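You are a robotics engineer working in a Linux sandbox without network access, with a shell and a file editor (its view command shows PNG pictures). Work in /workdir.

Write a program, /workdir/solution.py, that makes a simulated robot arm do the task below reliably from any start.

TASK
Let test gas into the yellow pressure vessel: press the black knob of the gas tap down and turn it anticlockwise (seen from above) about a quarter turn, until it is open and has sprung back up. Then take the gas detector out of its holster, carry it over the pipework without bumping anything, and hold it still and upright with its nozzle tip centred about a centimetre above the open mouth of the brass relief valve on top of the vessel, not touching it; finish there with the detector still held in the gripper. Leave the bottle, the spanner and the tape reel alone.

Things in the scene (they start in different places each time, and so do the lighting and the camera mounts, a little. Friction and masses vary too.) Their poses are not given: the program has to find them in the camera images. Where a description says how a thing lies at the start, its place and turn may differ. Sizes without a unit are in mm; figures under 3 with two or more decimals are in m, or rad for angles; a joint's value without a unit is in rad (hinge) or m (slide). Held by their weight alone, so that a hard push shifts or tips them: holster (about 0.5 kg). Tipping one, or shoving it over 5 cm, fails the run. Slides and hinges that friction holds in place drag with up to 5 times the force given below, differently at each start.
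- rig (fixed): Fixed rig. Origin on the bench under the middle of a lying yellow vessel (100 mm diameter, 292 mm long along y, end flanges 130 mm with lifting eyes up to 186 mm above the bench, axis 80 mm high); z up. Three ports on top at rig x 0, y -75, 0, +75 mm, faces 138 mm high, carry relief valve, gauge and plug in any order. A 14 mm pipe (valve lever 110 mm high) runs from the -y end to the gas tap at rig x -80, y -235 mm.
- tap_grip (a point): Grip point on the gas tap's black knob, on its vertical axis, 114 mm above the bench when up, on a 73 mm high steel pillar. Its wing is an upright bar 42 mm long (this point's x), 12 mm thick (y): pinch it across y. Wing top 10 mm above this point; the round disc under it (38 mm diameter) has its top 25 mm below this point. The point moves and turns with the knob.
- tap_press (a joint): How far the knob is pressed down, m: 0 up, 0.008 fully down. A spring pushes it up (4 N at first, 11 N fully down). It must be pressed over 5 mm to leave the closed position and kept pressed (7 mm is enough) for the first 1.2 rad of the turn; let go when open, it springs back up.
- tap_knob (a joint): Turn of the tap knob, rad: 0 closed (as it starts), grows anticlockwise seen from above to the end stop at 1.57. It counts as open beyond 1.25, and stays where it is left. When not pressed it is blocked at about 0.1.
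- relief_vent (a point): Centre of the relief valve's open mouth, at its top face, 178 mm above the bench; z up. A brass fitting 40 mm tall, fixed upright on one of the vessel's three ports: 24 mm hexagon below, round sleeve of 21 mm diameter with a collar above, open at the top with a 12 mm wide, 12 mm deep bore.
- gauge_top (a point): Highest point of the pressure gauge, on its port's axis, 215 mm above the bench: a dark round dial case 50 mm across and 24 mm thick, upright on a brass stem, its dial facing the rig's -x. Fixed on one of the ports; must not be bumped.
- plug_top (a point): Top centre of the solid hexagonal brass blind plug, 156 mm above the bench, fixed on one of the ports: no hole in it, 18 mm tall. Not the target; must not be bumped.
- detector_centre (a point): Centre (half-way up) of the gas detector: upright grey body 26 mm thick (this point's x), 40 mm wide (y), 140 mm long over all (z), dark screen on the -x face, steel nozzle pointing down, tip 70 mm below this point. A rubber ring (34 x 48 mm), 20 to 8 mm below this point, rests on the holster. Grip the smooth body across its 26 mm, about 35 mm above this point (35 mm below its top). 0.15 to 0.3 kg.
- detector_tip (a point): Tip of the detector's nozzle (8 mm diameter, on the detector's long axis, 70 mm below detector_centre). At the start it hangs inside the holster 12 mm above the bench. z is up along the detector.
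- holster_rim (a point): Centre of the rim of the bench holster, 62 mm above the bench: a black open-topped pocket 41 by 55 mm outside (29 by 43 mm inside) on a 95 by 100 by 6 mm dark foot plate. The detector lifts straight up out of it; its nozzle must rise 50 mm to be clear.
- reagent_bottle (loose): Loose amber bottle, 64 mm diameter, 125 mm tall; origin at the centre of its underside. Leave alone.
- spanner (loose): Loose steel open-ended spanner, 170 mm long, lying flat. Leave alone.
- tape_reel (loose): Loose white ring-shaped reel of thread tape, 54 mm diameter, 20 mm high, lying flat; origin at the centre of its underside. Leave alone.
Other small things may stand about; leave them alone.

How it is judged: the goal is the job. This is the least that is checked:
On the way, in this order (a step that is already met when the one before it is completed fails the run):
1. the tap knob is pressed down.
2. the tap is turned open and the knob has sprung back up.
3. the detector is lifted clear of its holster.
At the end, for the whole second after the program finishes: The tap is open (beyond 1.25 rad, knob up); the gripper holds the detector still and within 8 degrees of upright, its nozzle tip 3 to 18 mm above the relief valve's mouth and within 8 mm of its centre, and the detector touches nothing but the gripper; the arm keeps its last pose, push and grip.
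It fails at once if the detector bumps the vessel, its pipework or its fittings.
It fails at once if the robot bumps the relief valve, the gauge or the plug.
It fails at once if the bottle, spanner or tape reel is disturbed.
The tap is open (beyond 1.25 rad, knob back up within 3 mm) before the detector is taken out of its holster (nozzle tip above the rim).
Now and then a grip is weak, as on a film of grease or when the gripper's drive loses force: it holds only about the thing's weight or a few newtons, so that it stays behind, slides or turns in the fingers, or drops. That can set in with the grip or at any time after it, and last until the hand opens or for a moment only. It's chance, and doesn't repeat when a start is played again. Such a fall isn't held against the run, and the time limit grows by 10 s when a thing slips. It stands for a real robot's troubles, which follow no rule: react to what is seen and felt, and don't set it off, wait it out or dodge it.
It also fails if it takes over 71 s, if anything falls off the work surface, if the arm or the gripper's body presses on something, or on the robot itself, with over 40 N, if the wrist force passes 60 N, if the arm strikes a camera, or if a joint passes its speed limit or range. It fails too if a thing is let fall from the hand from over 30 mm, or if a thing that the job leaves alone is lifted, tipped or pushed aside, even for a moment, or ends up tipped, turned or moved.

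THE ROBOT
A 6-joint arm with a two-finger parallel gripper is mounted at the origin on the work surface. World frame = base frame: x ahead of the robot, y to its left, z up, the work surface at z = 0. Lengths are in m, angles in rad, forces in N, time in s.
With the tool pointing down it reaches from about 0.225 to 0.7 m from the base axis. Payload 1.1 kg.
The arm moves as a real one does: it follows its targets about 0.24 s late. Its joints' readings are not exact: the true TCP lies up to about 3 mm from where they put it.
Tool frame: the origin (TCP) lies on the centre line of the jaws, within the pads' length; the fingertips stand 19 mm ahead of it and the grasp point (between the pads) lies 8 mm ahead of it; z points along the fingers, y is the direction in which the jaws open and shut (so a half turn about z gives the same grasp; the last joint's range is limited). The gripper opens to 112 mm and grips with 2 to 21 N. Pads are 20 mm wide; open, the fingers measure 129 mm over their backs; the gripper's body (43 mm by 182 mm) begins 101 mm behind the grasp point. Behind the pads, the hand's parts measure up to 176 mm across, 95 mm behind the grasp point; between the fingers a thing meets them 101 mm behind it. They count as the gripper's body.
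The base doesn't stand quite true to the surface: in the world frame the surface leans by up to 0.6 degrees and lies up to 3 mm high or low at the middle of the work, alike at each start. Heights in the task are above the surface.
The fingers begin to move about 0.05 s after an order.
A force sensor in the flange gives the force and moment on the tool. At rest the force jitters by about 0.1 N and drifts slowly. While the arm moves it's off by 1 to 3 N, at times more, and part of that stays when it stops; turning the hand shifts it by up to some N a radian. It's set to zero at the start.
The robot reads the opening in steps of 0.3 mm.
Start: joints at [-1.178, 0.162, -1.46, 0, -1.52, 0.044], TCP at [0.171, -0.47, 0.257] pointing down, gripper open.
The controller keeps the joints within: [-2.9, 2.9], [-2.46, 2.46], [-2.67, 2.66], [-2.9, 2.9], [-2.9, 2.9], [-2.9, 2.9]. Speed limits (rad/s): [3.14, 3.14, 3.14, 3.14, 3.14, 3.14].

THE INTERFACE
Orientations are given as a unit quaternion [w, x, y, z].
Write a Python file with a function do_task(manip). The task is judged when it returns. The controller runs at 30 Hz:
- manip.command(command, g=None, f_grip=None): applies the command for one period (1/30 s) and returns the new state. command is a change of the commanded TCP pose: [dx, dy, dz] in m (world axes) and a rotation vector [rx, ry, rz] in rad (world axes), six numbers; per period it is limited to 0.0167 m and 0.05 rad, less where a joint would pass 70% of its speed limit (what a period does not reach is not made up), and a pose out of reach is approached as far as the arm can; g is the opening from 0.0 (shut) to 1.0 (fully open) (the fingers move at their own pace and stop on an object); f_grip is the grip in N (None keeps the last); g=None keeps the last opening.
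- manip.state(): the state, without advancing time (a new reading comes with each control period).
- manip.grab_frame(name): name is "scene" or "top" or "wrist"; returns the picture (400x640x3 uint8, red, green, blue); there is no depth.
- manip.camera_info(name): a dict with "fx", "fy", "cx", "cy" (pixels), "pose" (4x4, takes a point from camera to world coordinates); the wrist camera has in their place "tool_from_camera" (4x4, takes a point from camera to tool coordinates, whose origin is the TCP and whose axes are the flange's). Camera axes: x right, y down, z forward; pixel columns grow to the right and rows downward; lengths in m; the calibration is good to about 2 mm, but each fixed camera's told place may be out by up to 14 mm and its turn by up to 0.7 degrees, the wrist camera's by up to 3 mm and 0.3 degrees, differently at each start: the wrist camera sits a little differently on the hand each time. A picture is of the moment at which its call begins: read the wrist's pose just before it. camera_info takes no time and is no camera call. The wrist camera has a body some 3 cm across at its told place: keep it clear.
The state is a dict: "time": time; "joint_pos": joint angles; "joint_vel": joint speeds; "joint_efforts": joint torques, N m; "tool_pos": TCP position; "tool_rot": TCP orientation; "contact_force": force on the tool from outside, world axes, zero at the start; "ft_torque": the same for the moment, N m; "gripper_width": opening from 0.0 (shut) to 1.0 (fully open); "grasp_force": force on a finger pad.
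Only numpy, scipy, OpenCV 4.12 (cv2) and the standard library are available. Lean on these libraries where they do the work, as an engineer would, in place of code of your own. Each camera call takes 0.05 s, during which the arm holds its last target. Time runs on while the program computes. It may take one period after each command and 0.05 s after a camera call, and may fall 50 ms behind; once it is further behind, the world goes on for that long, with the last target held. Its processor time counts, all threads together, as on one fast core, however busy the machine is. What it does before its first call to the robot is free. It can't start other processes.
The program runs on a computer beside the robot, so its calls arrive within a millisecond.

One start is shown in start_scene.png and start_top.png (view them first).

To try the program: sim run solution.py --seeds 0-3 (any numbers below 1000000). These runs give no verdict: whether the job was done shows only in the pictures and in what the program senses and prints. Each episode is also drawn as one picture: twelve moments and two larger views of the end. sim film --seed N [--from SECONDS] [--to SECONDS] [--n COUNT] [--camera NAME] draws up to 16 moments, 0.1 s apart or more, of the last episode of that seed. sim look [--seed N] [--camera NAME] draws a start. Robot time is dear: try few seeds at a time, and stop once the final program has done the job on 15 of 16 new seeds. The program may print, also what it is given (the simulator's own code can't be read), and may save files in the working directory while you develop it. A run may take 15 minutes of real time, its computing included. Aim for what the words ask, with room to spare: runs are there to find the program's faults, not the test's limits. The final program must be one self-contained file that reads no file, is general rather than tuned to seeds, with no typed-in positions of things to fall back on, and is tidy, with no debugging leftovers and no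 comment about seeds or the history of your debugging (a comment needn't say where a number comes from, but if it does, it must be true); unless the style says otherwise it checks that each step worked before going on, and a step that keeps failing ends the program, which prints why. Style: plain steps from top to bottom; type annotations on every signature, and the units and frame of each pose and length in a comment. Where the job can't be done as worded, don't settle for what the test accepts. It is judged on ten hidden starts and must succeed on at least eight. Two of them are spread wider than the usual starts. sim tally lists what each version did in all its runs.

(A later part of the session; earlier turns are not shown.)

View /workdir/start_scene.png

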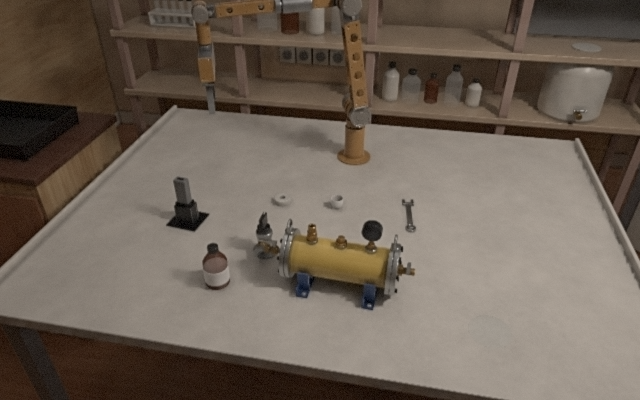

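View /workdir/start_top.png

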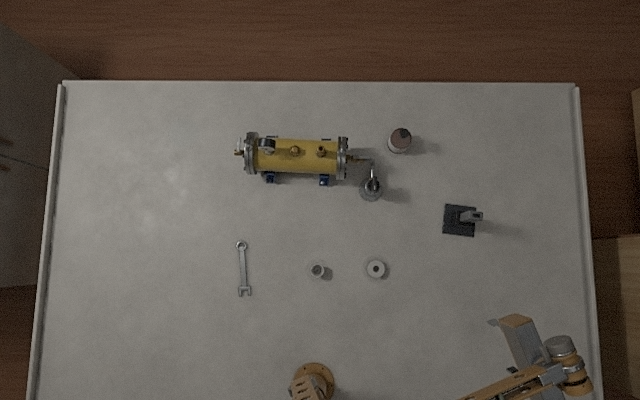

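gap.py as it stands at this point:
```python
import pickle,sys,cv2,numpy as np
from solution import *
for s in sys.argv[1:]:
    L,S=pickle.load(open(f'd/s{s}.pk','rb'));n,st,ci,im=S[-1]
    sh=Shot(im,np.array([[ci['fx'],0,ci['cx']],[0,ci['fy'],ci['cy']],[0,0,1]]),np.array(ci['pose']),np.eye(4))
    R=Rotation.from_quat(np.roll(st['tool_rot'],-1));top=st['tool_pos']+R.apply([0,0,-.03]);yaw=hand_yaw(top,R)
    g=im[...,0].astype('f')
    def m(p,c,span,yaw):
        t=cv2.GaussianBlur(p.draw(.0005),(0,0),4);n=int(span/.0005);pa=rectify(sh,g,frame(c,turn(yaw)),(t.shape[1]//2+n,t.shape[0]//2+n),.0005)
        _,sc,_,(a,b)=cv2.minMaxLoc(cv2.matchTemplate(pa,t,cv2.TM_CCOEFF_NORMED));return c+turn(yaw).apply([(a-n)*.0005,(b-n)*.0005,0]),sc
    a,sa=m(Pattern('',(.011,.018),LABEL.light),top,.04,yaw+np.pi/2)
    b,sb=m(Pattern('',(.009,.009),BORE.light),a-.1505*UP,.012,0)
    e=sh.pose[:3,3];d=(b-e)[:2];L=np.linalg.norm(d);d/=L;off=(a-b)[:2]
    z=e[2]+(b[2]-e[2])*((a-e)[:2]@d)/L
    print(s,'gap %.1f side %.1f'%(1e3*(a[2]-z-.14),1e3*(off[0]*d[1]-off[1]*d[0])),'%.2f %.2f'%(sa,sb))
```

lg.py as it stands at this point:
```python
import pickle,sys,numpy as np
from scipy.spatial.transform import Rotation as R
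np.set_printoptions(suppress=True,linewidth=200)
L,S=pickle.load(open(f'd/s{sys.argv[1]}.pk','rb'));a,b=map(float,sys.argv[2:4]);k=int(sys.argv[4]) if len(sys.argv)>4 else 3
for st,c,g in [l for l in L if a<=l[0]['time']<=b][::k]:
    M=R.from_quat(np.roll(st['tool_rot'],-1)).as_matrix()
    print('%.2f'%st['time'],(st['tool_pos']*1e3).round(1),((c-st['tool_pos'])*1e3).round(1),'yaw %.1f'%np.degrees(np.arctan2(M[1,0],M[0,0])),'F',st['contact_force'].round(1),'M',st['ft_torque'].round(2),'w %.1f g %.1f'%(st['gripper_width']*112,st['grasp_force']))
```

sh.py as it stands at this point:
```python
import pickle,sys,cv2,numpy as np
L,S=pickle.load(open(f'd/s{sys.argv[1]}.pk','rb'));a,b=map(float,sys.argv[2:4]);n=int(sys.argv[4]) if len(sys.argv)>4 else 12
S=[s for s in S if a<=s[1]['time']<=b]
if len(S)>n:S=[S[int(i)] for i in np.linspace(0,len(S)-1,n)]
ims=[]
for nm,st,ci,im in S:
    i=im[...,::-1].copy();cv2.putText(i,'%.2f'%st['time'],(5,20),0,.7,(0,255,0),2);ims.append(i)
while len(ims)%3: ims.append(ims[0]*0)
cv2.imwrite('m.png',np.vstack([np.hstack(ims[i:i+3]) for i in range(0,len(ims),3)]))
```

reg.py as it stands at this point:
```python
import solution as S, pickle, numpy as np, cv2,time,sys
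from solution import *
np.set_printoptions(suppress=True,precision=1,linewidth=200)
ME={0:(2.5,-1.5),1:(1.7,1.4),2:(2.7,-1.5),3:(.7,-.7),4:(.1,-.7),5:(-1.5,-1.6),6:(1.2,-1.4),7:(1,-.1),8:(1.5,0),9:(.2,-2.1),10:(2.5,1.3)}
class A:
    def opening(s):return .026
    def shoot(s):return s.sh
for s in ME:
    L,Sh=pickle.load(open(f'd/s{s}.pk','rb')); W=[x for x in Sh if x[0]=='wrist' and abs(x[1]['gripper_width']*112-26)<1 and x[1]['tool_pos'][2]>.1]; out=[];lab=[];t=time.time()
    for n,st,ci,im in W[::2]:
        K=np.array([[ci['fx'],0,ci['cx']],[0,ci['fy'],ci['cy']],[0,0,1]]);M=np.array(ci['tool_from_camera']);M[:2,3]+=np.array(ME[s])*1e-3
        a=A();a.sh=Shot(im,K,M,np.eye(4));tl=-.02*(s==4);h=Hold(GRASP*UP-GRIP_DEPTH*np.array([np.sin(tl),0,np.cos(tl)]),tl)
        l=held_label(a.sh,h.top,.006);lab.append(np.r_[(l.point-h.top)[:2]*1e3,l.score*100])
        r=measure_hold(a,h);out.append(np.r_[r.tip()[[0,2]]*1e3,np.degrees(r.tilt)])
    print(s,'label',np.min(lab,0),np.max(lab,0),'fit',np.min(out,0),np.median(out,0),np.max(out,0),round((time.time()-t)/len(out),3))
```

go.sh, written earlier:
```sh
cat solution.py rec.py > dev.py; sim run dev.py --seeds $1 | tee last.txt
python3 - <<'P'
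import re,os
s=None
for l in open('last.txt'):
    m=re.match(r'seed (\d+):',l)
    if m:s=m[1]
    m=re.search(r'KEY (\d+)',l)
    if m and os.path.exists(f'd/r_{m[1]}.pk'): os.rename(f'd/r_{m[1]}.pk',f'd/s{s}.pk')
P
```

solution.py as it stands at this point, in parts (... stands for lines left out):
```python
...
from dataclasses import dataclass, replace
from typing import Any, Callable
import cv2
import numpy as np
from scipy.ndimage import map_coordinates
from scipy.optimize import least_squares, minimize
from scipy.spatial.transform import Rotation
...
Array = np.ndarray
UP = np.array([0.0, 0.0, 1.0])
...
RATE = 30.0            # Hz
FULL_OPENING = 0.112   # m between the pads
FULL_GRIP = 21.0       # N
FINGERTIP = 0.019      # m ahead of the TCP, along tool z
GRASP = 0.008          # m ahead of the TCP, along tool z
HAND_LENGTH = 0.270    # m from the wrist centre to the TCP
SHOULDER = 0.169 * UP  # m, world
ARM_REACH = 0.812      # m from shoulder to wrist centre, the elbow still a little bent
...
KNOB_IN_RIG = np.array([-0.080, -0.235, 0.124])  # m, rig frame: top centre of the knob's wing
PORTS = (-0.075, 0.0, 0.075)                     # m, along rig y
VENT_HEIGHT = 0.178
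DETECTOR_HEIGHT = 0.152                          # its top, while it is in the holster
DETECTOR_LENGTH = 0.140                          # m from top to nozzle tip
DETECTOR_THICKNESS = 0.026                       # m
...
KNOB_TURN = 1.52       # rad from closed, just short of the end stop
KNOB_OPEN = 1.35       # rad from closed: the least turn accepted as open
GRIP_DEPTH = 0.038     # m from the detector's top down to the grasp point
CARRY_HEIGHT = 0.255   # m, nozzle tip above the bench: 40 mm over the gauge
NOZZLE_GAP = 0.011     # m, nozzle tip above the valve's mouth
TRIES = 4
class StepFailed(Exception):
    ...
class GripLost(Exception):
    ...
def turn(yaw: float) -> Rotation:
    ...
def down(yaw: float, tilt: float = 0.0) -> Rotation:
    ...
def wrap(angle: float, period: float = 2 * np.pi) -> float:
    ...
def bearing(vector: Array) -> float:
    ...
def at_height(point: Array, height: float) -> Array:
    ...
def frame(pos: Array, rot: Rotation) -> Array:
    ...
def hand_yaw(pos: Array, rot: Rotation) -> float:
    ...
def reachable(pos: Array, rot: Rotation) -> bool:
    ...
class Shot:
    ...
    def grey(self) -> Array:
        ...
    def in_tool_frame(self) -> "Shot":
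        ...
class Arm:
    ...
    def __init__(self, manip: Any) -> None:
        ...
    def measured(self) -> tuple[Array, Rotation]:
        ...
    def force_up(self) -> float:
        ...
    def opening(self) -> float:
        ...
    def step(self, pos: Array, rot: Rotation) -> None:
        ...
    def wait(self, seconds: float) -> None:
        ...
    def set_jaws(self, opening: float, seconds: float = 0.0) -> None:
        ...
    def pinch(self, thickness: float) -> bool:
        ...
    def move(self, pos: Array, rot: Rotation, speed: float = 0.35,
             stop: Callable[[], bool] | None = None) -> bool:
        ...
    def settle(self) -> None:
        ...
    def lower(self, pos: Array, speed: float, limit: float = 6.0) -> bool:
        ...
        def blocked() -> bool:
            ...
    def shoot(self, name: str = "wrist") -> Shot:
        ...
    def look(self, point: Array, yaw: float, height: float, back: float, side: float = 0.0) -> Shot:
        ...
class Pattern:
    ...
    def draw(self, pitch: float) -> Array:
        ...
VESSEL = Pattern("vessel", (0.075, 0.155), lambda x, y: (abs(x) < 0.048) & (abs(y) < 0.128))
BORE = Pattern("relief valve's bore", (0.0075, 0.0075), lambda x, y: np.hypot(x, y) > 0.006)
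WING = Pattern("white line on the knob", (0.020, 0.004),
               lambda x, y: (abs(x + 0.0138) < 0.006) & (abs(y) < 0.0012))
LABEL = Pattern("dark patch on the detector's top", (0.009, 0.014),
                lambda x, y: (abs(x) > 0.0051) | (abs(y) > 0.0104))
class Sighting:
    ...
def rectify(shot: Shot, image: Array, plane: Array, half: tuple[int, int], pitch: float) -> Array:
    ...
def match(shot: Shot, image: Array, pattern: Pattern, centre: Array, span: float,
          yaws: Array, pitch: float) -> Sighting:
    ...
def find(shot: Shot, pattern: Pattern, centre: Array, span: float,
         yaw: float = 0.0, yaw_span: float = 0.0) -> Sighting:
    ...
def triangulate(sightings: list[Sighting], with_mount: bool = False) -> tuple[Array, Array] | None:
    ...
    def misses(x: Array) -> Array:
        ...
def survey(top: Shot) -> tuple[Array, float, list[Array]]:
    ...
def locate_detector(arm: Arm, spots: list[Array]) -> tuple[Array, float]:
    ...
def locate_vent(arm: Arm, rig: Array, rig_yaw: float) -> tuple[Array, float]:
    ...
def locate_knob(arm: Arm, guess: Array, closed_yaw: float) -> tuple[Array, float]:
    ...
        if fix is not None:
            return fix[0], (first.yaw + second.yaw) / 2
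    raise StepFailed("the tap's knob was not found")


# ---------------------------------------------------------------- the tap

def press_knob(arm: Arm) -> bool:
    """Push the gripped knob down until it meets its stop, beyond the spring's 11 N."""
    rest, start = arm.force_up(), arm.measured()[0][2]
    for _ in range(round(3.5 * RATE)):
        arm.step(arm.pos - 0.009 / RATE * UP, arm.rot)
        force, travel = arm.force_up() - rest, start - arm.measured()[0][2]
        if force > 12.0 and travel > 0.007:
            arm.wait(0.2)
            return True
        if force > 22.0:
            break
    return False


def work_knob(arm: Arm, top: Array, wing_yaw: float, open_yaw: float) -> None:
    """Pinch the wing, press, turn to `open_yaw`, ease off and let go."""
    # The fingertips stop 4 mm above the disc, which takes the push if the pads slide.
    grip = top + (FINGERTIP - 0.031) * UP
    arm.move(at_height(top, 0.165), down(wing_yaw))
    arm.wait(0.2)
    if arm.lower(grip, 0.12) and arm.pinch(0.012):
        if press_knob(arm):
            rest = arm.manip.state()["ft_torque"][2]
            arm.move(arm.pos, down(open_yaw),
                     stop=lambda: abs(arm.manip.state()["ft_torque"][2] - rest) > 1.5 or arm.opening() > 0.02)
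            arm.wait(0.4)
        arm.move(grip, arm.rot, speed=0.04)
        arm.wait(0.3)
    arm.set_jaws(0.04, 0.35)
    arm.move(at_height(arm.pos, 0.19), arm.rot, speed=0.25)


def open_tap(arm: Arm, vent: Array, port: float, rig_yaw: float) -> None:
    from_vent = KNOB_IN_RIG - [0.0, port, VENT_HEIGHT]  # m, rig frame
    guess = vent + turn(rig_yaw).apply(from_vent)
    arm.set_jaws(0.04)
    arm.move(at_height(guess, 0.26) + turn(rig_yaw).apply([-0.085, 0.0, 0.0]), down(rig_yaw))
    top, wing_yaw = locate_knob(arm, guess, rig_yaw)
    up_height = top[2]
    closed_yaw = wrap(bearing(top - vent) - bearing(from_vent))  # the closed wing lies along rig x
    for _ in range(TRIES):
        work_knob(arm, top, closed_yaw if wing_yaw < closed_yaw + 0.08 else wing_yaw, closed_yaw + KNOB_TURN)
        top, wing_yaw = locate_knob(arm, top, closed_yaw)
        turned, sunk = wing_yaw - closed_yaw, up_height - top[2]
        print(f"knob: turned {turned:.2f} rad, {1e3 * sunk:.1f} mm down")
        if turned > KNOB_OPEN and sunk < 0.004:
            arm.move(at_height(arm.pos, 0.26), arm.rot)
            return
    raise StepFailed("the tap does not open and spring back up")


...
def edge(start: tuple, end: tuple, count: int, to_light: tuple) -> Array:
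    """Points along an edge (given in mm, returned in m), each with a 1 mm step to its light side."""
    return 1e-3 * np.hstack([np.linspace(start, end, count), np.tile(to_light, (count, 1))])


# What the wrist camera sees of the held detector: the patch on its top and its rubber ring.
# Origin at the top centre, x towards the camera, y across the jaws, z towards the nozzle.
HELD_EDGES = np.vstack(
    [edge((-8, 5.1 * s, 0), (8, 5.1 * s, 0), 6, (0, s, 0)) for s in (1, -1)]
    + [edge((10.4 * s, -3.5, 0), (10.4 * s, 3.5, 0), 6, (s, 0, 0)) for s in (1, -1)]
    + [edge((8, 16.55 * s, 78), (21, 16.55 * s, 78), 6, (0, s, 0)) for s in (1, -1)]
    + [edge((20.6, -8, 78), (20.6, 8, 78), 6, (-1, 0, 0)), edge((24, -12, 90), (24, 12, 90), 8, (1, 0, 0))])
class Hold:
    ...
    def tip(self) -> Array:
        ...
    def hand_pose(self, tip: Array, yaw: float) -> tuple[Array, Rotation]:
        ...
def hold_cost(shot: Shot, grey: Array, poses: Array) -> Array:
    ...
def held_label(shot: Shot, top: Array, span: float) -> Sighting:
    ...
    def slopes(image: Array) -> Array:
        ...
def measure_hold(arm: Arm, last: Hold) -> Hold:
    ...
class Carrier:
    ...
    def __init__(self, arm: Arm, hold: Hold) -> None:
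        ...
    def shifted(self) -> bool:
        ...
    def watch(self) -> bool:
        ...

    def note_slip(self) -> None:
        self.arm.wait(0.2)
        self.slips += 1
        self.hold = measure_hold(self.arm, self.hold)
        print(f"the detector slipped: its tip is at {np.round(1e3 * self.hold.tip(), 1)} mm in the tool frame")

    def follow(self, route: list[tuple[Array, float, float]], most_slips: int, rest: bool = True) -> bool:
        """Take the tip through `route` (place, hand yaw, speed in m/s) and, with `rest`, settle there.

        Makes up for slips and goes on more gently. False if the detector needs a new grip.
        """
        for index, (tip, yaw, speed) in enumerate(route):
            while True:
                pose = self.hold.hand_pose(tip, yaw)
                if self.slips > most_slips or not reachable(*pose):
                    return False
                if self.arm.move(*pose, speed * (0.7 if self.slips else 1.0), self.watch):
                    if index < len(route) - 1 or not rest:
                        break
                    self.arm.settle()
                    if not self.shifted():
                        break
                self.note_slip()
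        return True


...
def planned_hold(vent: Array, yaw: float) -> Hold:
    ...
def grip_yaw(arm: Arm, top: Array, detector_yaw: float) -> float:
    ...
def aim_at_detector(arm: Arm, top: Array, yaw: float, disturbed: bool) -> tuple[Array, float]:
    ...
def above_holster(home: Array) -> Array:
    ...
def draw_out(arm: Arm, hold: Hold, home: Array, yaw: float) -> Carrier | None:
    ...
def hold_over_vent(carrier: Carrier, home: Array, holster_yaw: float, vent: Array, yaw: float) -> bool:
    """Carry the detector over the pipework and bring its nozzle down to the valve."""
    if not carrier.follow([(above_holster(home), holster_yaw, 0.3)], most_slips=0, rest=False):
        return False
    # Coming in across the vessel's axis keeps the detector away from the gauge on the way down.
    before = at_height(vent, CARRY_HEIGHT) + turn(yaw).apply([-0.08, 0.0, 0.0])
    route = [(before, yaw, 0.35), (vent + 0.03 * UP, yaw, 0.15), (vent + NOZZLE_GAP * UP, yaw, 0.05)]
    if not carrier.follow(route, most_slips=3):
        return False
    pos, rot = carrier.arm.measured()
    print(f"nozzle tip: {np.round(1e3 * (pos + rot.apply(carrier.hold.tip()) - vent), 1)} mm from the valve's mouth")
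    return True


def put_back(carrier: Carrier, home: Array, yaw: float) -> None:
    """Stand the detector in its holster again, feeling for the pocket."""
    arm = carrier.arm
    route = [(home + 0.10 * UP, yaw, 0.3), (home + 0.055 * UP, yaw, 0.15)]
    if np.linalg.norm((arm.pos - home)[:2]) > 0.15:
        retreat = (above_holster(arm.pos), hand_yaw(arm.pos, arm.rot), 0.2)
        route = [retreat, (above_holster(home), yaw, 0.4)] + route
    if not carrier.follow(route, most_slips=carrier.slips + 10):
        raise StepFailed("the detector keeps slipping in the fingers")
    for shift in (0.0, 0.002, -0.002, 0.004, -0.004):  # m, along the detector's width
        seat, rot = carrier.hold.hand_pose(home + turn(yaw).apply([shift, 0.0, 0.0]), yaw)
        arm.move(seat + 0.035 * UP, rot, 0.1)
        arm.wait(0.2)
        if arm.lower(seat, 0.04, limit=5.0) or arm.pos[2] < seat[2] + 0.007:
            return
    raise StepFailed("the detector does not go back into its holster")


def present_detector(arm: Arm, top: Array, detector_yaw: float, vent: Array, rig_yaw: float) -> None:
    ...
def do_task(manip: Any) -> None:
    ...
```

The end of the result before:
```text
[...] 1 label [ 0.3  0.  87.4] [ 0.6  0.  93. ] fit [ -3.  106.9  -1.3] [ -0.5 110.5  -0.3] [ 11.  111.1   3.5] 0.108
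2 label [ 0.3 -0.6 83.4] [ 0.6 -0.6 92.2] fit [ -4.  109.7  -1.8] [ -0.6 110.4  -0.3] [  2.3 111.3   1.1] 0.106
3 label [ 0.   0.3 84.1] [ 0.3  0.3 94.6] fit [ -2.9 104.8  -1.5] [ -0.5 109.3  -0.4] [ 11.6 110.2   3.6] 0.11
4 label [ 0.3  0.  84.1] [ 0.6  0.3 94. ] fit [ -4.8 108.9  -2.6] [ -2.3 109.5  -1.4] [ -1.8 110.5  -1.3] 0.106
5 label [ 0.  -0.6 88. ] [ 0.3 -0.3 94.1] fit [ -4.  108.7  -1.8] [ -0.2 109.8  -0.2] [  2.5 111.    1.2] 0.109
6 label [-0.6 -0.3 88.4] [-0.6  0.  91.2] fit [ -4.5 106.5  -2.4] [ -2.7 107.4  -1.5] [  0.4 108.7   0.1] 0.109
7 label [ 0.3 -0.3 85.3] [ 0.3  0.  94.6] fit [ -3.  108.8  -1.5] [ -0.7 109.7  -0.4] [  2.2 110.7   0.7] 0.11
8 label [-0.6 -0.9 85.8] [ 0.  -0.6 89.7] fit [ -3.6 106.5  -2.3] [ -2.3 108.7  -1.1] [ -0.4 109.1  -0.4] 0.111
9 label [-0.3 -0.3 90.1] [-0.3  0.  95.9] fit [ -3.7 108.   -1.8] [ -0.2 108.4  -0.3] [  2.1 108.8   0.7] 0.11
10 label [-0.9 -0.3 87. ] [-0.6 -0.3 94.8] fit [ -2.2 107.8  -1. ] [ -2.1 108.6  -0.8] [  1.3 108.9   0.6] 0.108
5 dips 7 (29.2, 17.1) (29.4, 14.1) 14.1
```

```bash
cd /workdir; python3 - <<'E'
s=open('solution.py').read()
s=s.replace("most_slips: int, rest: bool = True) -> bool:","most_slips: int = 3) -> bool:").replace("(place, hand yaw, speed in m/s) and, with `rest`, settle there.","(place, hand yaw, speed in m/s) and come to rest.").replace(" or not rest:",":")
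a=s.index("    if not carrier.follow([(above_holster(home), holster_yaw");b=s.index("    pos, rot = carrier.arm.measured()")
s=s[:a]+'''    # Coming in across the vessel's axis keeps the detector away from the gauge on the way down.
    before = at_height(vent, CARRY_HEIGHT) + turn(yaw).apply([-0.08, 0.0, 0.0])
    if not carrier.follow([(above_holster(home), holster_yaw, 0.25), (before, yaw, 0.35)]):
        return False
    if carrier.slips:  # measure again at rest, where the ring stands out against the bench
        carrier.hold = measure_hold(carrier.arm, carrier.hold)
    if not carrier.follow([(vent + 0.03 * UP, yaw, 0.15), (vent + NOZZLE_GAP * UP, yaw, 0.05)]):
        return False
'''+s[b:]
open('solution.py','w').write(s)
E
cat > inj.py <<'E'

# fault injection (development only)
_cmd=_Rec.command
def _command(s,c,g=None,f_grip=None):
    st=s.m.state(); w=st['gripper_width']*112; k=getattr(s,'k',None)
    if not hasattr(s,'j') and abs(w-12)<1 and st['grasp_force']>15 and abs(st['joint_vel'][5])>1.0 and KNOB: s.j=1; g=.25
    if k is None and abs(w-26)<1 and st['tool_pos'][2]>.34 and abs(st['joint_vel'][0])>.25: k=0
    if k is not None:
        if k==0: g=.245
        if k==HOLE: g=0.0
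        s.k=k+1
    return _cmd(s,c,g,f_grip)
_Rec.command=_command
E
sed 's/cat solution.py rec.py/cat solution.py rec.py x.py/' go.sh > goi.sh
(echo "KNOB=True;HOLE=1"; cat inj.py) > x.py; bash goi.sh 11; python3 gap.py 11
(echo "KNOB=False;HOLE=1"; cat inj.py; echo "Carrier.follow.__defaults__=(0,)") > x.py; bash goi.sh 12; python3 gap.py 12
```

```text
seed 11: ran (51.07 s, 0.13 s of it while the program computed)
  peaks (forces smoothed over 0.04 s; joint_speed as a share of its limit): {'wrist_N': 29.2, 'joint_speed': 0.41}
  printed:
      tri [0.99, 0.99, 0.99] [-7.4 -7.4 -7.4] (array([ 534. , -270.7,  148.2]), array([ 3.1, -1.9]))
      tri [0.95, 0.95, 0.96] [0. 0. 0.] (array([510.4, -50.4, 174.2]), '')
      tri [0.9, 0.96] [-13.5 -11.7] (array([ 402.7, -194.1,  122.2]), '')
      tri [0.92, 0.94] [10.  11.8] (array([ 402.6, -193.1,  115.5]), '')
    knob: turned 0.37 rad, 6.7 mm down
      tri [0.95, 0.97] [ 9.5 10.9] (array([ 402.6, -193.3,  117.3]), '')
    knob: turned 0.36 rad, 4.9 mm down
      tri [0.94, 0.96] [ 9.2 10.6] (array([ 402.6, -193.4,  116.9]), '')
    knob: turned 0.35 rad, 5.3 mm down
      tri [0.95, 0.96] [ 9.2 10.6] (array([ 402.5, -193.5,  116.5]), '')
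    knob: turned 0.35 rad, 5.7 mm down
    stopped: the tap does not open and spring back up
    KEY 35937296 t 49.7
seed 11 drawn, picture: /workdir/pics/film_15_11.png
1 run
11 gap 7.8 side 0.3 0.76 0.66
seed 12: ran (67.4 s, 0.32 s of it while the program computed)
  peaks (forces smoothed over 0.04 s; joint_speed as a share of its limit): {'wrist_N': 22.98, 'joint_speed': 0.4}
  printed:
      tri [0.98, 0.98, 0.98] [32.7 32.7 33.5] (array([ 475.3, -324.3,  152. ]), array([-0.2, -0.3]))
      tri [0.94, 0.88, 0.94] [0. 0. 0.] (array([634.9, 292.6, 177.7]), '')
      tri [0.97, 0.93] [-7.7 -6.9] (array([521.3,  -7.6, 124.3]), '')
      tri [0.97, 0.98] [80.5 80.5] (array([520.5,  -6.5, 123.3]), '')
    knob: turned 1.51 rad, 1.0 mm down
      hold t=36.4 [  0.6   0.  -14.7] -4.2 tip [ -9.7   0.  125. ] was [ -6.7   0.  109.8] -3.4
    the detector slipped: its tip is at [ -9.7   0.  125. ] mm in the tool frame
      tri [0.98, 0.97] [32.1 32.9] (array([ 477.3, -330.1,  152.5]), '')
    nozzle tip: [ 0.4 -0.2 11.3] mm from the valve's mouth
    done
    KEY 37200187 t 65.9
seed 12 drawn, picture: /workdir/pics/film_16_12.png
1 run
12 gap 5.1 side 0.1 0.87 0.79
```

```bash
cd /workdir; python3 lg.py 12 34.5 56 9;  python3 sh.py 12 36 56 12
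```

View /workdir/m.png

```text
34.57 [ 476.2 -324.   264.6] [-0.9  0.1 37.2] yaw -56.9 F [-0.4 -0.1 -2.8] M [0.06 0.03 0.  ] w 26.1 g 21.0
34.92 [ 476.2 -324.   329.8] [-0.8 -0.1 30. ] yaw -56.9 F [-0.5  0.2 -2.9] M [ 0.06  0.03 -0.  ] w 26.1 g 21.0
35.32 [ 475.7 -322.   363.5] [0.9 7.5 1.5] yaw -56.8 F [-0.6 -0.8 -3.3] M [ 0.09  0.04 -0.02] w 26.1 g 21.0
35.67 [ 480.  -299.7  364.7] [ 2.5 30.9  0.3] yaw -55.0 F [-1.  -1.4 -2.7] M [ 0.03  0.02 -0.03] w 26.1 g 21.0
36.07 [ 487.8 -236.5  365.3] [ 3.  32.8 -0.3] yaw -50.1 F [-0.7 -0.6 -2.7] M [ 0.08  0.07 -0.02] w 26.1 g 21.0
36.52 [ 491.2 -205.1  365. ] [-0.9 -2.3 -3.9] yaw -47.5 F [ 0.  -0.6 -2.4] M [ 0.13  0.03 -0.03] w 26.1 g 21.0
36.92 [ 489.3 -219.3  349.4] [ -2.6 -17.1 -19. ] yaw -48.7 F [ 0.1  0.5 -1.7] M [0.05 0.03 0.  ] w 26.1 g 21.0
37.27 [ 485.1 -252.6  314.8] [ -3.6 -25.7 -28.6] yaw -51.3 F [ 0.3 -0.2 -2.5] M [0.07 0.03 0.  ] w 26.1 g 21.0
37.67 [ 479.5 -296.2  268.6] [ -2.5 -17.4 -19.9] yaw -54.8 F [-0.1 -0.1 -2.5] M [ 0.07  0.02 -0.  ] w 26.1 g 21.0
38.02 [ 476.6 -319.4  243.2] [-0.9 -5.1 -7.1] yaw -56.5 F [-0.6 -0.7 -3.2] M [ 0.03  0.01 -0.  ] w 26.1 g 21.0
38.42 [ 476.4 -324.   226.3] [ -0.8  -0.4 -14.8] yaw -56.8 F [-0.5  0.  -2.1] M [ 0.08 -0.03 -0.  ] w 26.1 g 21.0
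38.77 [ 476.1 -324.4  202.3] [ -0.4  -0.1 -10. ] yaw -56.9 F [-0.4 -0.6 -2.6] M [ 0.1  -0.   -0.01] w 26.1 g 21.0
39.08 [ 476.1 -324.5  193.9] [-0.5  0.1 -1.6] yaw -56.9 F [-0.2 -0.2 -2.4] M [ 0.09 -0.01 -0.01] w 26.1 g 21.0
39.42 [ 476.1 -324.5  192.6] [-0.5  0.1 -2.7] yaw -56.9 F [-0.4 -0.2 -2. ] M [ 0.09  0.01 -0.01] w 26.1 g 21.0
39.73 [ 476.1 -324.5  184.5] [ -0.5   0.1 -11.1] yaw -56.9 F [-0.5 -0.4 -2.2] M [ 0.09  0.02 -0.01] w 26.1 g 21.0
40.02 [ 476.  -324.4  174.3] [-0.3  0.  -2. ] yaw -56.9 F [ 0.  -0.1 -2.4] M [ 0.09 -0.   -0.02] w 26.1 g 21.0
40.33 [ 476.1 -324.6  171.4] [-0.5  0.1 -4.6] yaw -56.9 F [-0.6 -0.5 -2.5] M [ 0.11  0.01 -0.02] w 26.1 g 21.0
40.62 [ 476.1 -324.5  164.2] [-0.5  0.1 -8. ] yaw -56.9 F [-0.6 -0.1 -1.9] M [ 0.08 -0.01 -0.01] w 26.1 g 21.0
40.92 [ 476.1 -324.5  153.3] [-0.4  0.1 -8.5] yaw -56.9 F [-0.8 -0.2 -2.3] M [ 0.08  0.   -0.01] w 26.1 g 21.0
41.23 [ 478.  -326.   150.1] [-2.3  1.5 -4.2] yaw -57.1 F [-1.7  0.5  5.8] M [ 0.17  0.24 -0.02] w 26.1 g 21.0
41.52 [ 476.7 -323.8  148.9] [-1.  -0.7  3.6] yaw -56.9 F [-1.  -0.   2.1] M [ 0.06  0.09 -0.02] w 26.1 g 21.0
41.83 [ 474.3 -322.4  151.2] [ 2.2 -3.4 17.1] yaw -56.8 F [-0.4 -0.4 -3.3] M [ 0.11  0.03 -0.01] w 26.1 g 21.0
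42.12 [ 476.3 -326.3  166.9] [0.4 0.2 5.4] yaw -57.0 F [-0.4  0.2 -3.6] M [ 0.05  0.01 -0.  ] w 26.1 g 21.0
42.42 [ 476.4 -326.9  171.1] [ 0.3  0.8 -2.4] yaw -57.0 F [-0.5 -0.2 -2.9] M [0.09 0.03 0.01] w 26.1 g 21.0
42.73 [ 478.2 -327.5  169.5] [ -1.5   1.4 -10.8] yaw -57.0 F [-0.5 -0.6 -2.7] M [ 0.11  0.01 -0.01] w 26.1 g 21.0
43.02 [ 477.5 -326.3  157.2] [ -0.8   0.2 -10. ] yaw -56.9 F [ 0.3 -0.3 -2.4] M [ 0.12  0.02 -0.01] w 26.1 g 21.0
43.33 [ 478.  -326.5  148.6] [-1.3  0.4 -9. ] yaw -56.9 F [-2.5  0.9  4.8] M [ 0.17  0.47 -0.04] w 26.1 g 21.0
43.62 [ 478.8 -328.3  147.2] [-2.1  2.2 -0.4] yaw -57.0 F [-1.2  0.7  5.2] M [ 0.08  0.19 -0.02] w 26.1 g 21.0
43.92 [ 476.8 -324.9  146. ] [-0.7 -0.3  9.5] yaw -56.8 F [ 0.2 -0.4 -0.3] M [ 0.07 -0.05 -0.  ] w 26.1 g 21.0
44.23 [ 474.1 -323.5  156.4] [ 0.5  0.7 15.9] yaw -56.9 F [-0.  -1.5 -3.6] M [ 0.06  0.05 -0.  ] w 26.1 g 21.0
44.52 [ 474.3 -323.8  170.3] [0.3 1.1 1.5] yaw -57.0 F [ 0.  -0.2 -2.7] M [0.07 0.03 0.  ] w 26.1 g 21.0
44.83 [ 475.6 -323.3  171.2] [-1.1  0.5 -6.5] yaw -56.9 F [-0.3 -0.2 -3.1] M [ 0.08  0.05 -0.01] w 26.1 g 21.0
45.12 [ 475.9 -323.2  164.9] [ -1.4   0.5 -11.4] yaw -56.9 F [-0.4  0.1 -1.8] M [0.1  0.01 0.01] w 26.1 g 21.0
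45.42 [ 475.1 -322.8  151.4] [-0.6  0.  -8.6] yaw -56.9 F [-0.4 -0.3 -2.2] M [ 0.09  0.01 -0.01] w 26.1 g 21.0
45.73 [ 476.1 -323.2  145.3] [-1.5  0.5 -7. ] yaw -56.9 F [-2.5  0.5  5. ] M [ 0.22  0.38 -0.02] w 26.1 g 21.0
46.02 [ 476.8 -323.5  144.2] [-2.2  0.8  0.3] yaw -56.8 F [-1.8  0.6  5.6] M [ 0.1   0.23 -0.04] w 26.1 g 21.0
46.33 [ 475.5 -322.5  144.2] [ 0.3 -2.2 11.8] yaw -56.7 F [ 0.6 -0.6 -0.5] M [ 0.02 -0.09 -0.  ] w 26.1 g 21.0
46.62 [ 476.5 -324.1  158.7] [ 1.3 -3.7 13.6] yaw -56.8 F [-1.   0.3 -2.7] M [ 0.07  0.01 -0.  ] w 26.1 g 21.0
46.92 [ 476.5 -328.4  169.2] [1.3 0.7 2.1] yaw -57.1 F [-0.6  0.5 -3. ] M [0.19 0.14 0.02] w 26.1 g 21.0
47.23 [ 478.9 -327.2  170.1] [-1.  -0.6 -6.5] yaw -57.0 F [-1.6  0.8 -3. ] M [ 0.31  0.26 -0.02] w 26.1 g 21.0
47.52 [ 480.  -327.9  164.2] [ -2.2   0.2 -12. ] yaw -56.9 F [-0.3 -0.2 -2.4] M [ 0.13  0.03 -0.02] w 26.1 g 21.0
47.83 [ 478.7 -327.7  150.4] [-0.9 -0.1 -8.5] yaw -56.9 F [-0.6 -0.2 -2.4] M [0.1  0.01 0.01] w 26.1 g 21.0
48.12 [ 479.2 -328.5  144.5] [-1.4  0.8 -6.5] yaw -56.9 F [-2.   1.3  4.9] M [ 0.29  0.28 -0.02] w 26.1 g 21.0
48.42 [ 479.8 -329.   144.3] [-2.   1.3 -0.6] yaw -56.9 F [-2.   1.5  6.9] M [ 0.23  0.27 -0.01] w 26.1 g 21.0
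48.73 [ 479.6 -328.9  144.4] [-3.5  3.7 11.1] yaw -56.7 F [ 1.  -0.7  2.5] M [-0.12 -0.27  0.01] w 26.1 g 21.0
49.02 [ 472.1 -322.8  157.2] [ 1.4  1.7 15.1] yaw -56.9 F [-0.1  0.3 -3.6] M [0.09 0.02 0.  ] w 26.1 g 21.0
49.33 [ 473.2 -321.7  170.4] [0.2 0.6 0.9] yaw -57.0 F [-0.1 -0.4 -2.8] M [ 0.08  0.04 -0.  ] w 26.1 g 21.0
49.62 [ 475.  -321.5  171.1] [-1.5  0.4 -7.5] yaw -56.9 F [-0.6 -0.1 -2.8] M [0.07 0.02 0.01] w 26.1 g 21.0
49.92 [ 474.7 -321.3  163.4] [ -1.3   0.3 -11.2] yaw -56.9 F [-0.6 -0.3 -2. ] M [ 0.09  0.01 -0.01] w 26.1 g 21.0
50.23 [ 474.1 -321.   150.1] [-0.6 -0.1 -8.3] yaw -56.9 F [-0.4 -0.1 -2.7] M [ 0.08  0.02 -0.01] w 26.1 g 21.0
50.52 [ 474.1 -321.   141. ] [-0.6 -0.  -3.6] yaw -56.9 F [ 0.2 -0.2 -2.2] M [ 0.07 -0.03 -0.  ] w 26.1 g 21.0
50.83 [ 473.6 -321.9  138.1] [-0.1  0.9 -0.8] yaw -57.0 F [-0.1 -0.2 -1.8] M [ 0.05 -0.07  0.01] w 26.1 g 21.0
51.12 [ 473.3 -322.7  138. ] [ 0.2  1.7 -0.7] yaw -57.1 F [ 0.2 -0.5  0.2] M [ 0.07 -0.04 -0.01] w 32.4 g 0.0
51.42 [ 474.2 -321.7  138.2] [-0.7  0.6 -0.9] yaw -56.9 F [ 0.1 -0.4  0.9] M [ 0.04 -0.01 -0.  ] w 54.7 g 0.0
51.73 [ 472.3 -320.2  143.4] [ 1.1 -0.9 33.4] yaw -56.9 F [-0.1 -0.6 -1. ] M [ 0.06  0.03 -0.  ] w 55.0 g 0.0
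52.02 [ 474.3 -321.4  187.6] [-0.8  0.3 22.4] yaw -56.9 F [-0.2 -0.5 -0.2] M [ 0.04  0.02 -0.01] w 55.0 g 0.0
52.33 [ 475.4 -320.1  209.3] [-0.6 -3.   0.7] yaw -56.7 F [-0.4 -0.5 -0.2] M [ 0.04  0.02 -0.01] w 55.0 g 0.0
52.62 [ 475.4 -323.4  210.2] [-0.1 -0.6 -0.2] yaw -56.9 F [-0.2  0.2  0.3] M [ 0.01 -0.01 -0.01] w 55.0 g 0.0
52.92 [ 475.2 -324.8  210.1] [ 0.2  0.8 -0.1] yaw -57.0 F [-0.2 -0.2 -0.1] M [ 0.   -0.02 -0.02] w 55.0 g 0.0
53.27 [ 474.  -321.5  209.7] [-19.3  28.2   0.3] yaw -57.0 F [ 0.2 -0.3 -0.2] M [ 0.   -0.   -0.03] w 55.0 g 0.0
53.58 [ 448.1 -281.3  211. ] [-14.2  18.7  -1. ] yaw -56.9 F [-1.6  0.8 -0.2] M [ 0.09  0.11 -0.01] w 55.0 g 0.0
53.88 [ 437.1 -264.2  210.3] [-3.1  1.5 -0.3] yaw -56.8 F [ 0.3 -0.5  0.2] M [ 0.04  0.01 -0.02] w 55.0 g 0.0
54.23 [ 435.1 -263.6  210. ] [ 11.4 -18.6  -3.7] yaw -56.9 F [-0.4  0.5  0.2] M [ 0.05  0.02 -0.  ] w 55.0 g 0.0
54.52 [ 458.  -298.7  203.5] [ 19. -31.  -6.] yaw -57.4 F [-0.3  0.4  0.6] M [-0.01 -0.05  0.03] w 55.0 g 0.0
54.83 [ 473.3 -326.4  194.6] [  3.7  -3.3 -14.3] yaw -58.0 F [-0.6 -0.9  0.5] M [ 0.03 -0.03  0.02] w 55.0 g 0.0
55.12 [ 478.  -330.2  172.7] [ -1.    0.5 -26. ] yaw -57.8 F [-0.7  0.3  0.1] M [ 0.05 -0.03 -0.  ] w 55.0 g 0.0
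55.42 [ 477.5 -330.   140.7] [ -0.5   0.3 -17.1] yaw -57.8 F [-0.1 -0.9  0.5] M [ 0.06 -0.   -0.02] w 55.0 g 0.0
55.73 [ 477.4 -329.9  125.4] [-0.4  0.2 -2.8] yaw -57.8 F [-0.3 -0.1  0.7] M [ 0.04 -0.01 -0.01] w 55.0 g 0.0
```

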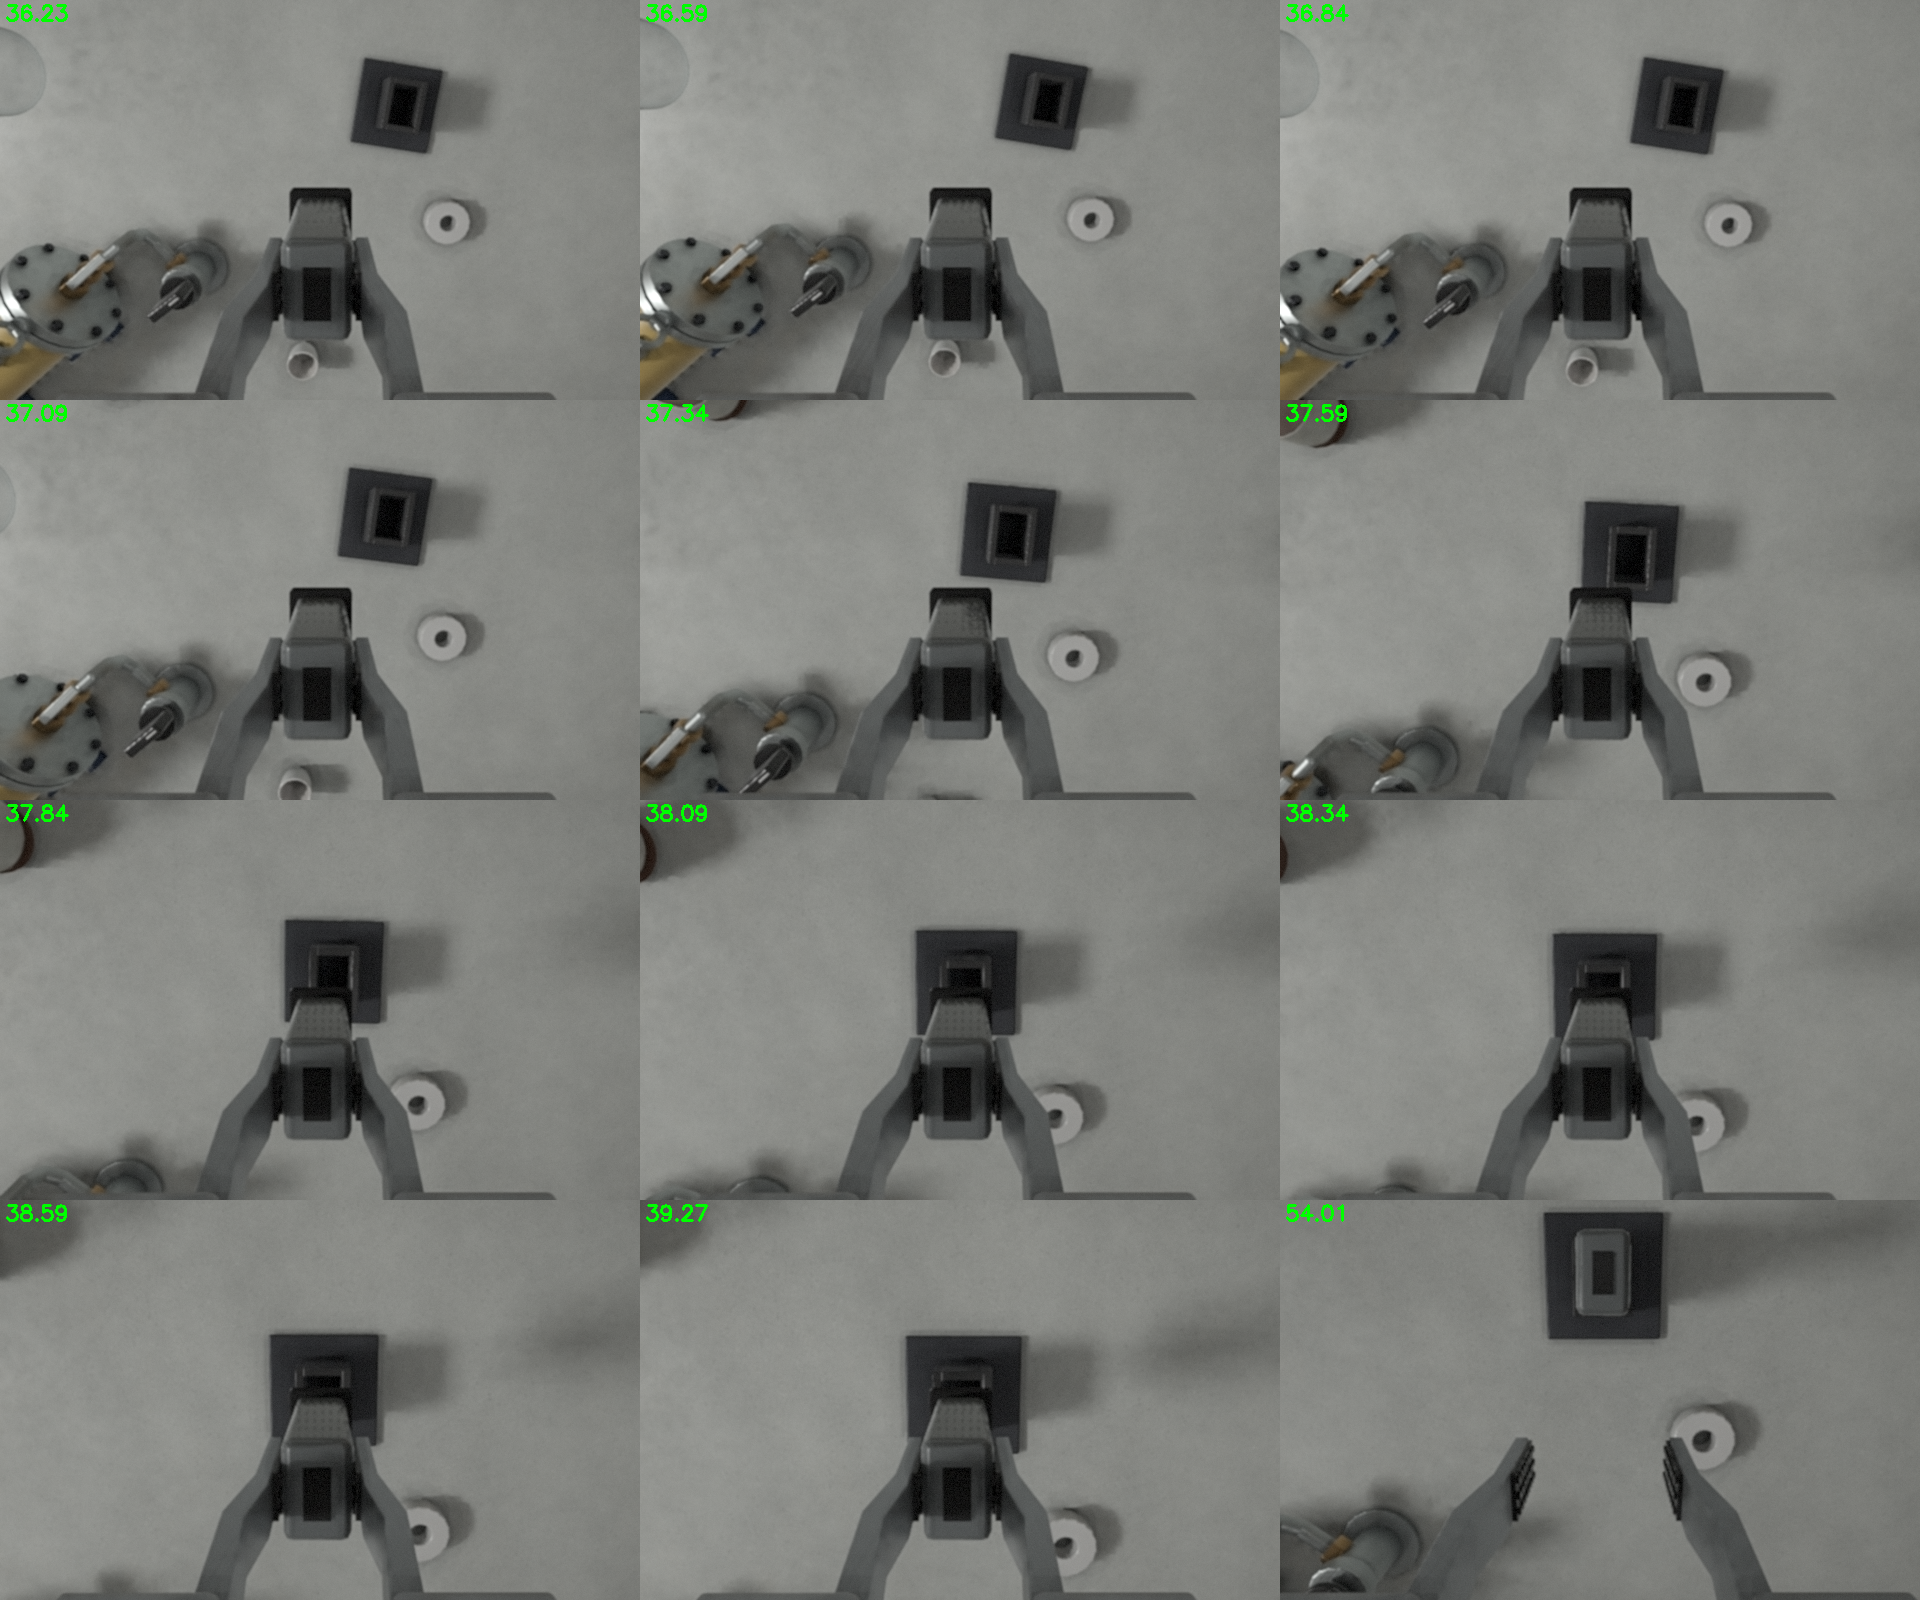

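```bash
cd /workdir; python3 - <<'E'
s=open('solution.py').read()
s=s.replace("edge((20.6, -8, 78), (20.6, 8, 78)","edge((20.2, -8, 78), (20.2, 8, 78)").replace("edge((24, -12, 90), (24, 12, 90)","edge((23.3, -12, 90), (23.3, 12, 90)")
s=s.replace('''def press_knob(arm: Arm) -> bool:
    """Push the gripped knob down until it meets its stop, beyond the spring's 11 N."""''','''def press_knob(arm: Arm, sunk: float) -> bool:
    """Push the gripped knob, already `sunk` m down, onto its stop: beyond the spring's 11 N."""''')
s=s.replace("if force > 12.0 and travel > 0.007:","if force > 12.0 and sunk + travel > 0.007 or force > 17.0 and sunk + travel > 0.004:")
s=s.replace("def work_knob(arm: Arm, top: Array, wing_yaw","def work_knob(arm: Arm, top: Array, sunk: float, wing_yaw").replace("if press_knob(arm):","if press_knob(arm, sunk):").replace("arm.move(grip, arm.rot, speed=0.04)","arm.move(grip + sunk * UP, arm.rot, speed=0.04)")
s=s.replace("up_height = top[2]","up_height, sunk = top[2], 0.0").replace("work_knob(arm, top, closed_yaw if","work_knob(arm, top, sunk, closed_yaw if")
s=s.replace('"""Pinch the wing, press,','"""Pinch the wing (a half-turned knob stays `sunk` m down), press,')
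s=s.replace("(0.0, 0.002, -0.002, 0.004, -0.004)","(0.0, -0.0025, 0.0025, -0.005, 0.005)").replace("seat + 0.035 * UP, rot, 0.1","seat + 0.025 * UP, rot, 0.1").replace("arm.lower(seat, 0.04, limit=5.0)","arm.lower(seat, 0.03, limit=4.0)")
open('solution.py','w').write(s)
E
python3 reg.py
cat > probe.py <<'E'

_pd=present_detector
def present_detector(arm,top,dy,vent,ry):
    _pd(arm,top,dy,vent,ry); z=arm.measured()[0][2]; p=arm.pos.copy(); r=arm.rot; ims=[]
    for h in (0,.015,.07):
        arm.move(p+h*UP+ (h>.05)*turn(ry).apply([-.08,0,0]),r,.15); arm.settle(); sh=[arm.shoot('scene') for _ in range(5)]
        ims.append((np.mean([s.image for s in sh],0),arm.measured()[0]))
    _pk.dump((ims,sh[0].lens,sh[0].pose,vent),open('d/probe_%d.pk'%(vent[0]*1e3),'wb'))
    q=np.array([.36,0.1,0]) if PT is None else np.array(PT)
    arm.move(at_height(q,arm.pos[2]),r); arm.move(at_height(q,.125),r); arm.settle(); f=arm.force_up()
    for i in range(200):
        arm.step(arm.pos-.0003*UP,r)
        if arm.force_up()-f>2.5: break
    print('touch',arm.measured()[0].round(4),'final z',round(z,4),'gap by bench',round((z-arm.measured()[0][2]-.178)*1e3,1))
    arm.move(at_height(q,.15),r)
E
(echo "KNOB=True;HOLE=1;PT=[.40,.10,0]"; sed 's/st\[.tool_pos.\]\[2\]>.34/False/' inj.py; cat probe.py) > x.py; bash goi.sh 11
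(echo "PT=[.47,.16,0]"; cat probe.py) > x.py; bash goi.sh 12; (echo "PT=[.44,.07,0]"; cat probe.py) > x.py; bash goi.sh 8; ls d/probe*
```

```text
0 label [ 0.6 -0.6 83.2] [ 0.9  0.  92.8] fit [ -1.  109.5  -0.8] [  1.  109.9   0. ] [  1.1 110.2   0.2] 0.124
1 label [ 0.3  0.  87.4] [ 0.6  0.  93. ] fit [ -1.5 105.4  -0.8] [  0.4 110.2   0. ] [ 12.  110.7   3.6] 0.126
2 label [ 0.3 -0.6 83.4] [ 0.6 -0.6 92.2] fit [ -2.6 109.9  -1.3] [  0.5 110.8   0.2] [  3.3 111.5   1.6] 0.121
3 label [ 0.   0.3 84.1] [ 0.3  0.3 94.6] fit [ -2.  104.4  -1.1] [  0.6 109.7   0.2] [ 12.5 110.2   3.8] 0.128
4 label [ 0.3  0.  84.1] [ 0.6  0.3 94. ] fit [ -3.1 108.8  -1.9] [ -1.1 110.   -1. ] [ -0.8 110.5  -0.9] 0.123
5 label [ 0.  -0.6 88. ] [ 0.3 -0.3 94.1] fit [ -1.5 109.3  -0.7] [  0.9 109.9   0.2] [  1.  110.3   0.4] 0.127
6 label [-0.6 -0.3 88.4] [-0.6  0.  91.2] fit [ -5.1 105.7  -2.9] [ -1.5 107.7  -0.9] [ -1.1 108.9  -0.6] 0.126
7 label [ 0.3 -0.3 85.3] [ 0.3  0.  94.6] fit [ -1.7 109.1  -1. ] [  0.1 109.5  -0.4] [  0.8 110.8   0.3] 0.13
8 label [-0.6 -0.9 85.8] [ 0.  -0.6 89.7] fit [ -2.7 106.2  -2. ] [ -1.1 108.7  -0.6] [  0.8 109.2   0.1] 0.124
9 label [-0.3 -0.3 90.1] [-0.3  0.  95.9] fit [ -1.7 107.9  -1.1] [  0.8 108.4   0.1] [  1.7 109.1   0.6] 0.122
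10 label [-0.9 -0.3 87. ] [-0.6 -0.3 94.8] fit [ -1.4 108.2  -0.5] [ -1.  108.9  -0.3] [  2.5 109.1   1.1] 0.12
seed 11: ran (56.45 s, 0.17 s of it while the program computed)
  peaks (forces smoothed over 0.04 s; joint_speed as a share of its limit): {'wrist_N': 25.84, 'joint_speed': 0.43}
  printed:
      tri [0.99, 0.99, 0.99] [-7.4 -7.4 -7.4] (array([ 534.1, -270.6,  148.2]), array([ 3., -2.]))
      tri [0.95, 0.94, 0.96] [0. 0. 0.] (array([510.4, -50.2, 174.3]), '')
      tri [0.91, 0.96] [-13.5 -10.9] (array([ 402.4, -193.8,  121.4]), '')
      tri [0.92, 0.94] [10.8 10.8] (array([ 402.3, -193. ,  115.8]), '')
    knob: turned 0.37 rad, 5.6 mm down
      tri [0.94, 0.93] [76.4 76.4] (array([ 401.6, -192.9,  121.5]), '')
    knob: turned 1.51 rad, -0.2 mm down
    nozzle tip: [ 0.4 -0.4 10.8] mm from the valve's mouth
    touch [0.4009 0.1    0.1092] final z 0.2952 gap by bench 8.0
    done
    KEY 35937296 t 55.0
seed 11 drawn, picture: /workdir/pics/film_17_11.png
1 run
seed 12: ran (51.65 s, 0.17 s of it while the program computed)
  peaks (forces smoothed over 0.04 s; joint_speed as a share of its limit): {'wrist_N': 23.36, 'joint_speed': 0.4}
  printed:
      tri [0.98, 0.98, 0.98] [32.7 32.7 33.5] (array([ 475.3, -324.3,  152. ]), array([-0.2, -0.3]))
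      tri [0.94, 0.88, 0.94] [0. 0. 0.] (array([634.9, 292.6, 177.7]), '')
      tri [0.97, 0.92] [-7.7 -6.9] (array([521.5,  -7.7, 124.7]), '')
      tri [0.97, 0.98] [81.1 82. ] (array([520.4,  -6.4, 123.3]), '')
    knob: turned 1.53 rad, 1.5 mm down
    nozzle tip: [ 0.4 -0.2 11.3] mm from the valve's mouth
    touch [0.4709 0.16   0.1122] final z 0.2991 gap by bench 8.8
    done
    KEY 37200187 t 50.2
seed 12 drawn, picture: /workdir/pics/film_18_12.png
1 run
seed 8: ran (50.73 s, 0.12 s of it while the program computed)
  peaks (forces smoothed over 0.04 s; joint_speed as a share of its limit): {'wrist_N': 26.82, 'joint_speed': 0.4}
  printed:
      tri [0.99, 0.99, 0.99] [26.9 26.9 26.9] (array([ 567.5, -246.2,  149.8]), array([ 1.5, -0. ]))
      tri [0.96, 0.93, 0.95] [0. 0. 0.] (array([546.6, 199.7, 176.6]), '')
      tri [0.89, 0.95] [8.  8.9] (array([514.1, -47.8, 123.2]), '')
      tri [0.91, 0.94] [97.3 97.3] (array([512.8, -46.8, 122.1]), '')
    knob: turned 1.50 rad, 1.1 mm down
    nozzle tip: [ 0.7 -0.3 11.1] mm from the valve's mouth
    touch [0.4407 0.0699 0.1105] final z 0.2976 gap by bench 9.1
    done
    KEY 38846807 t 49.3
seed 8 drawn, picture: /workdir/pics/film_19_8.png
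1 run
d/probe_510.pk
d/probe_546.pk
d/probe_634.pk
```

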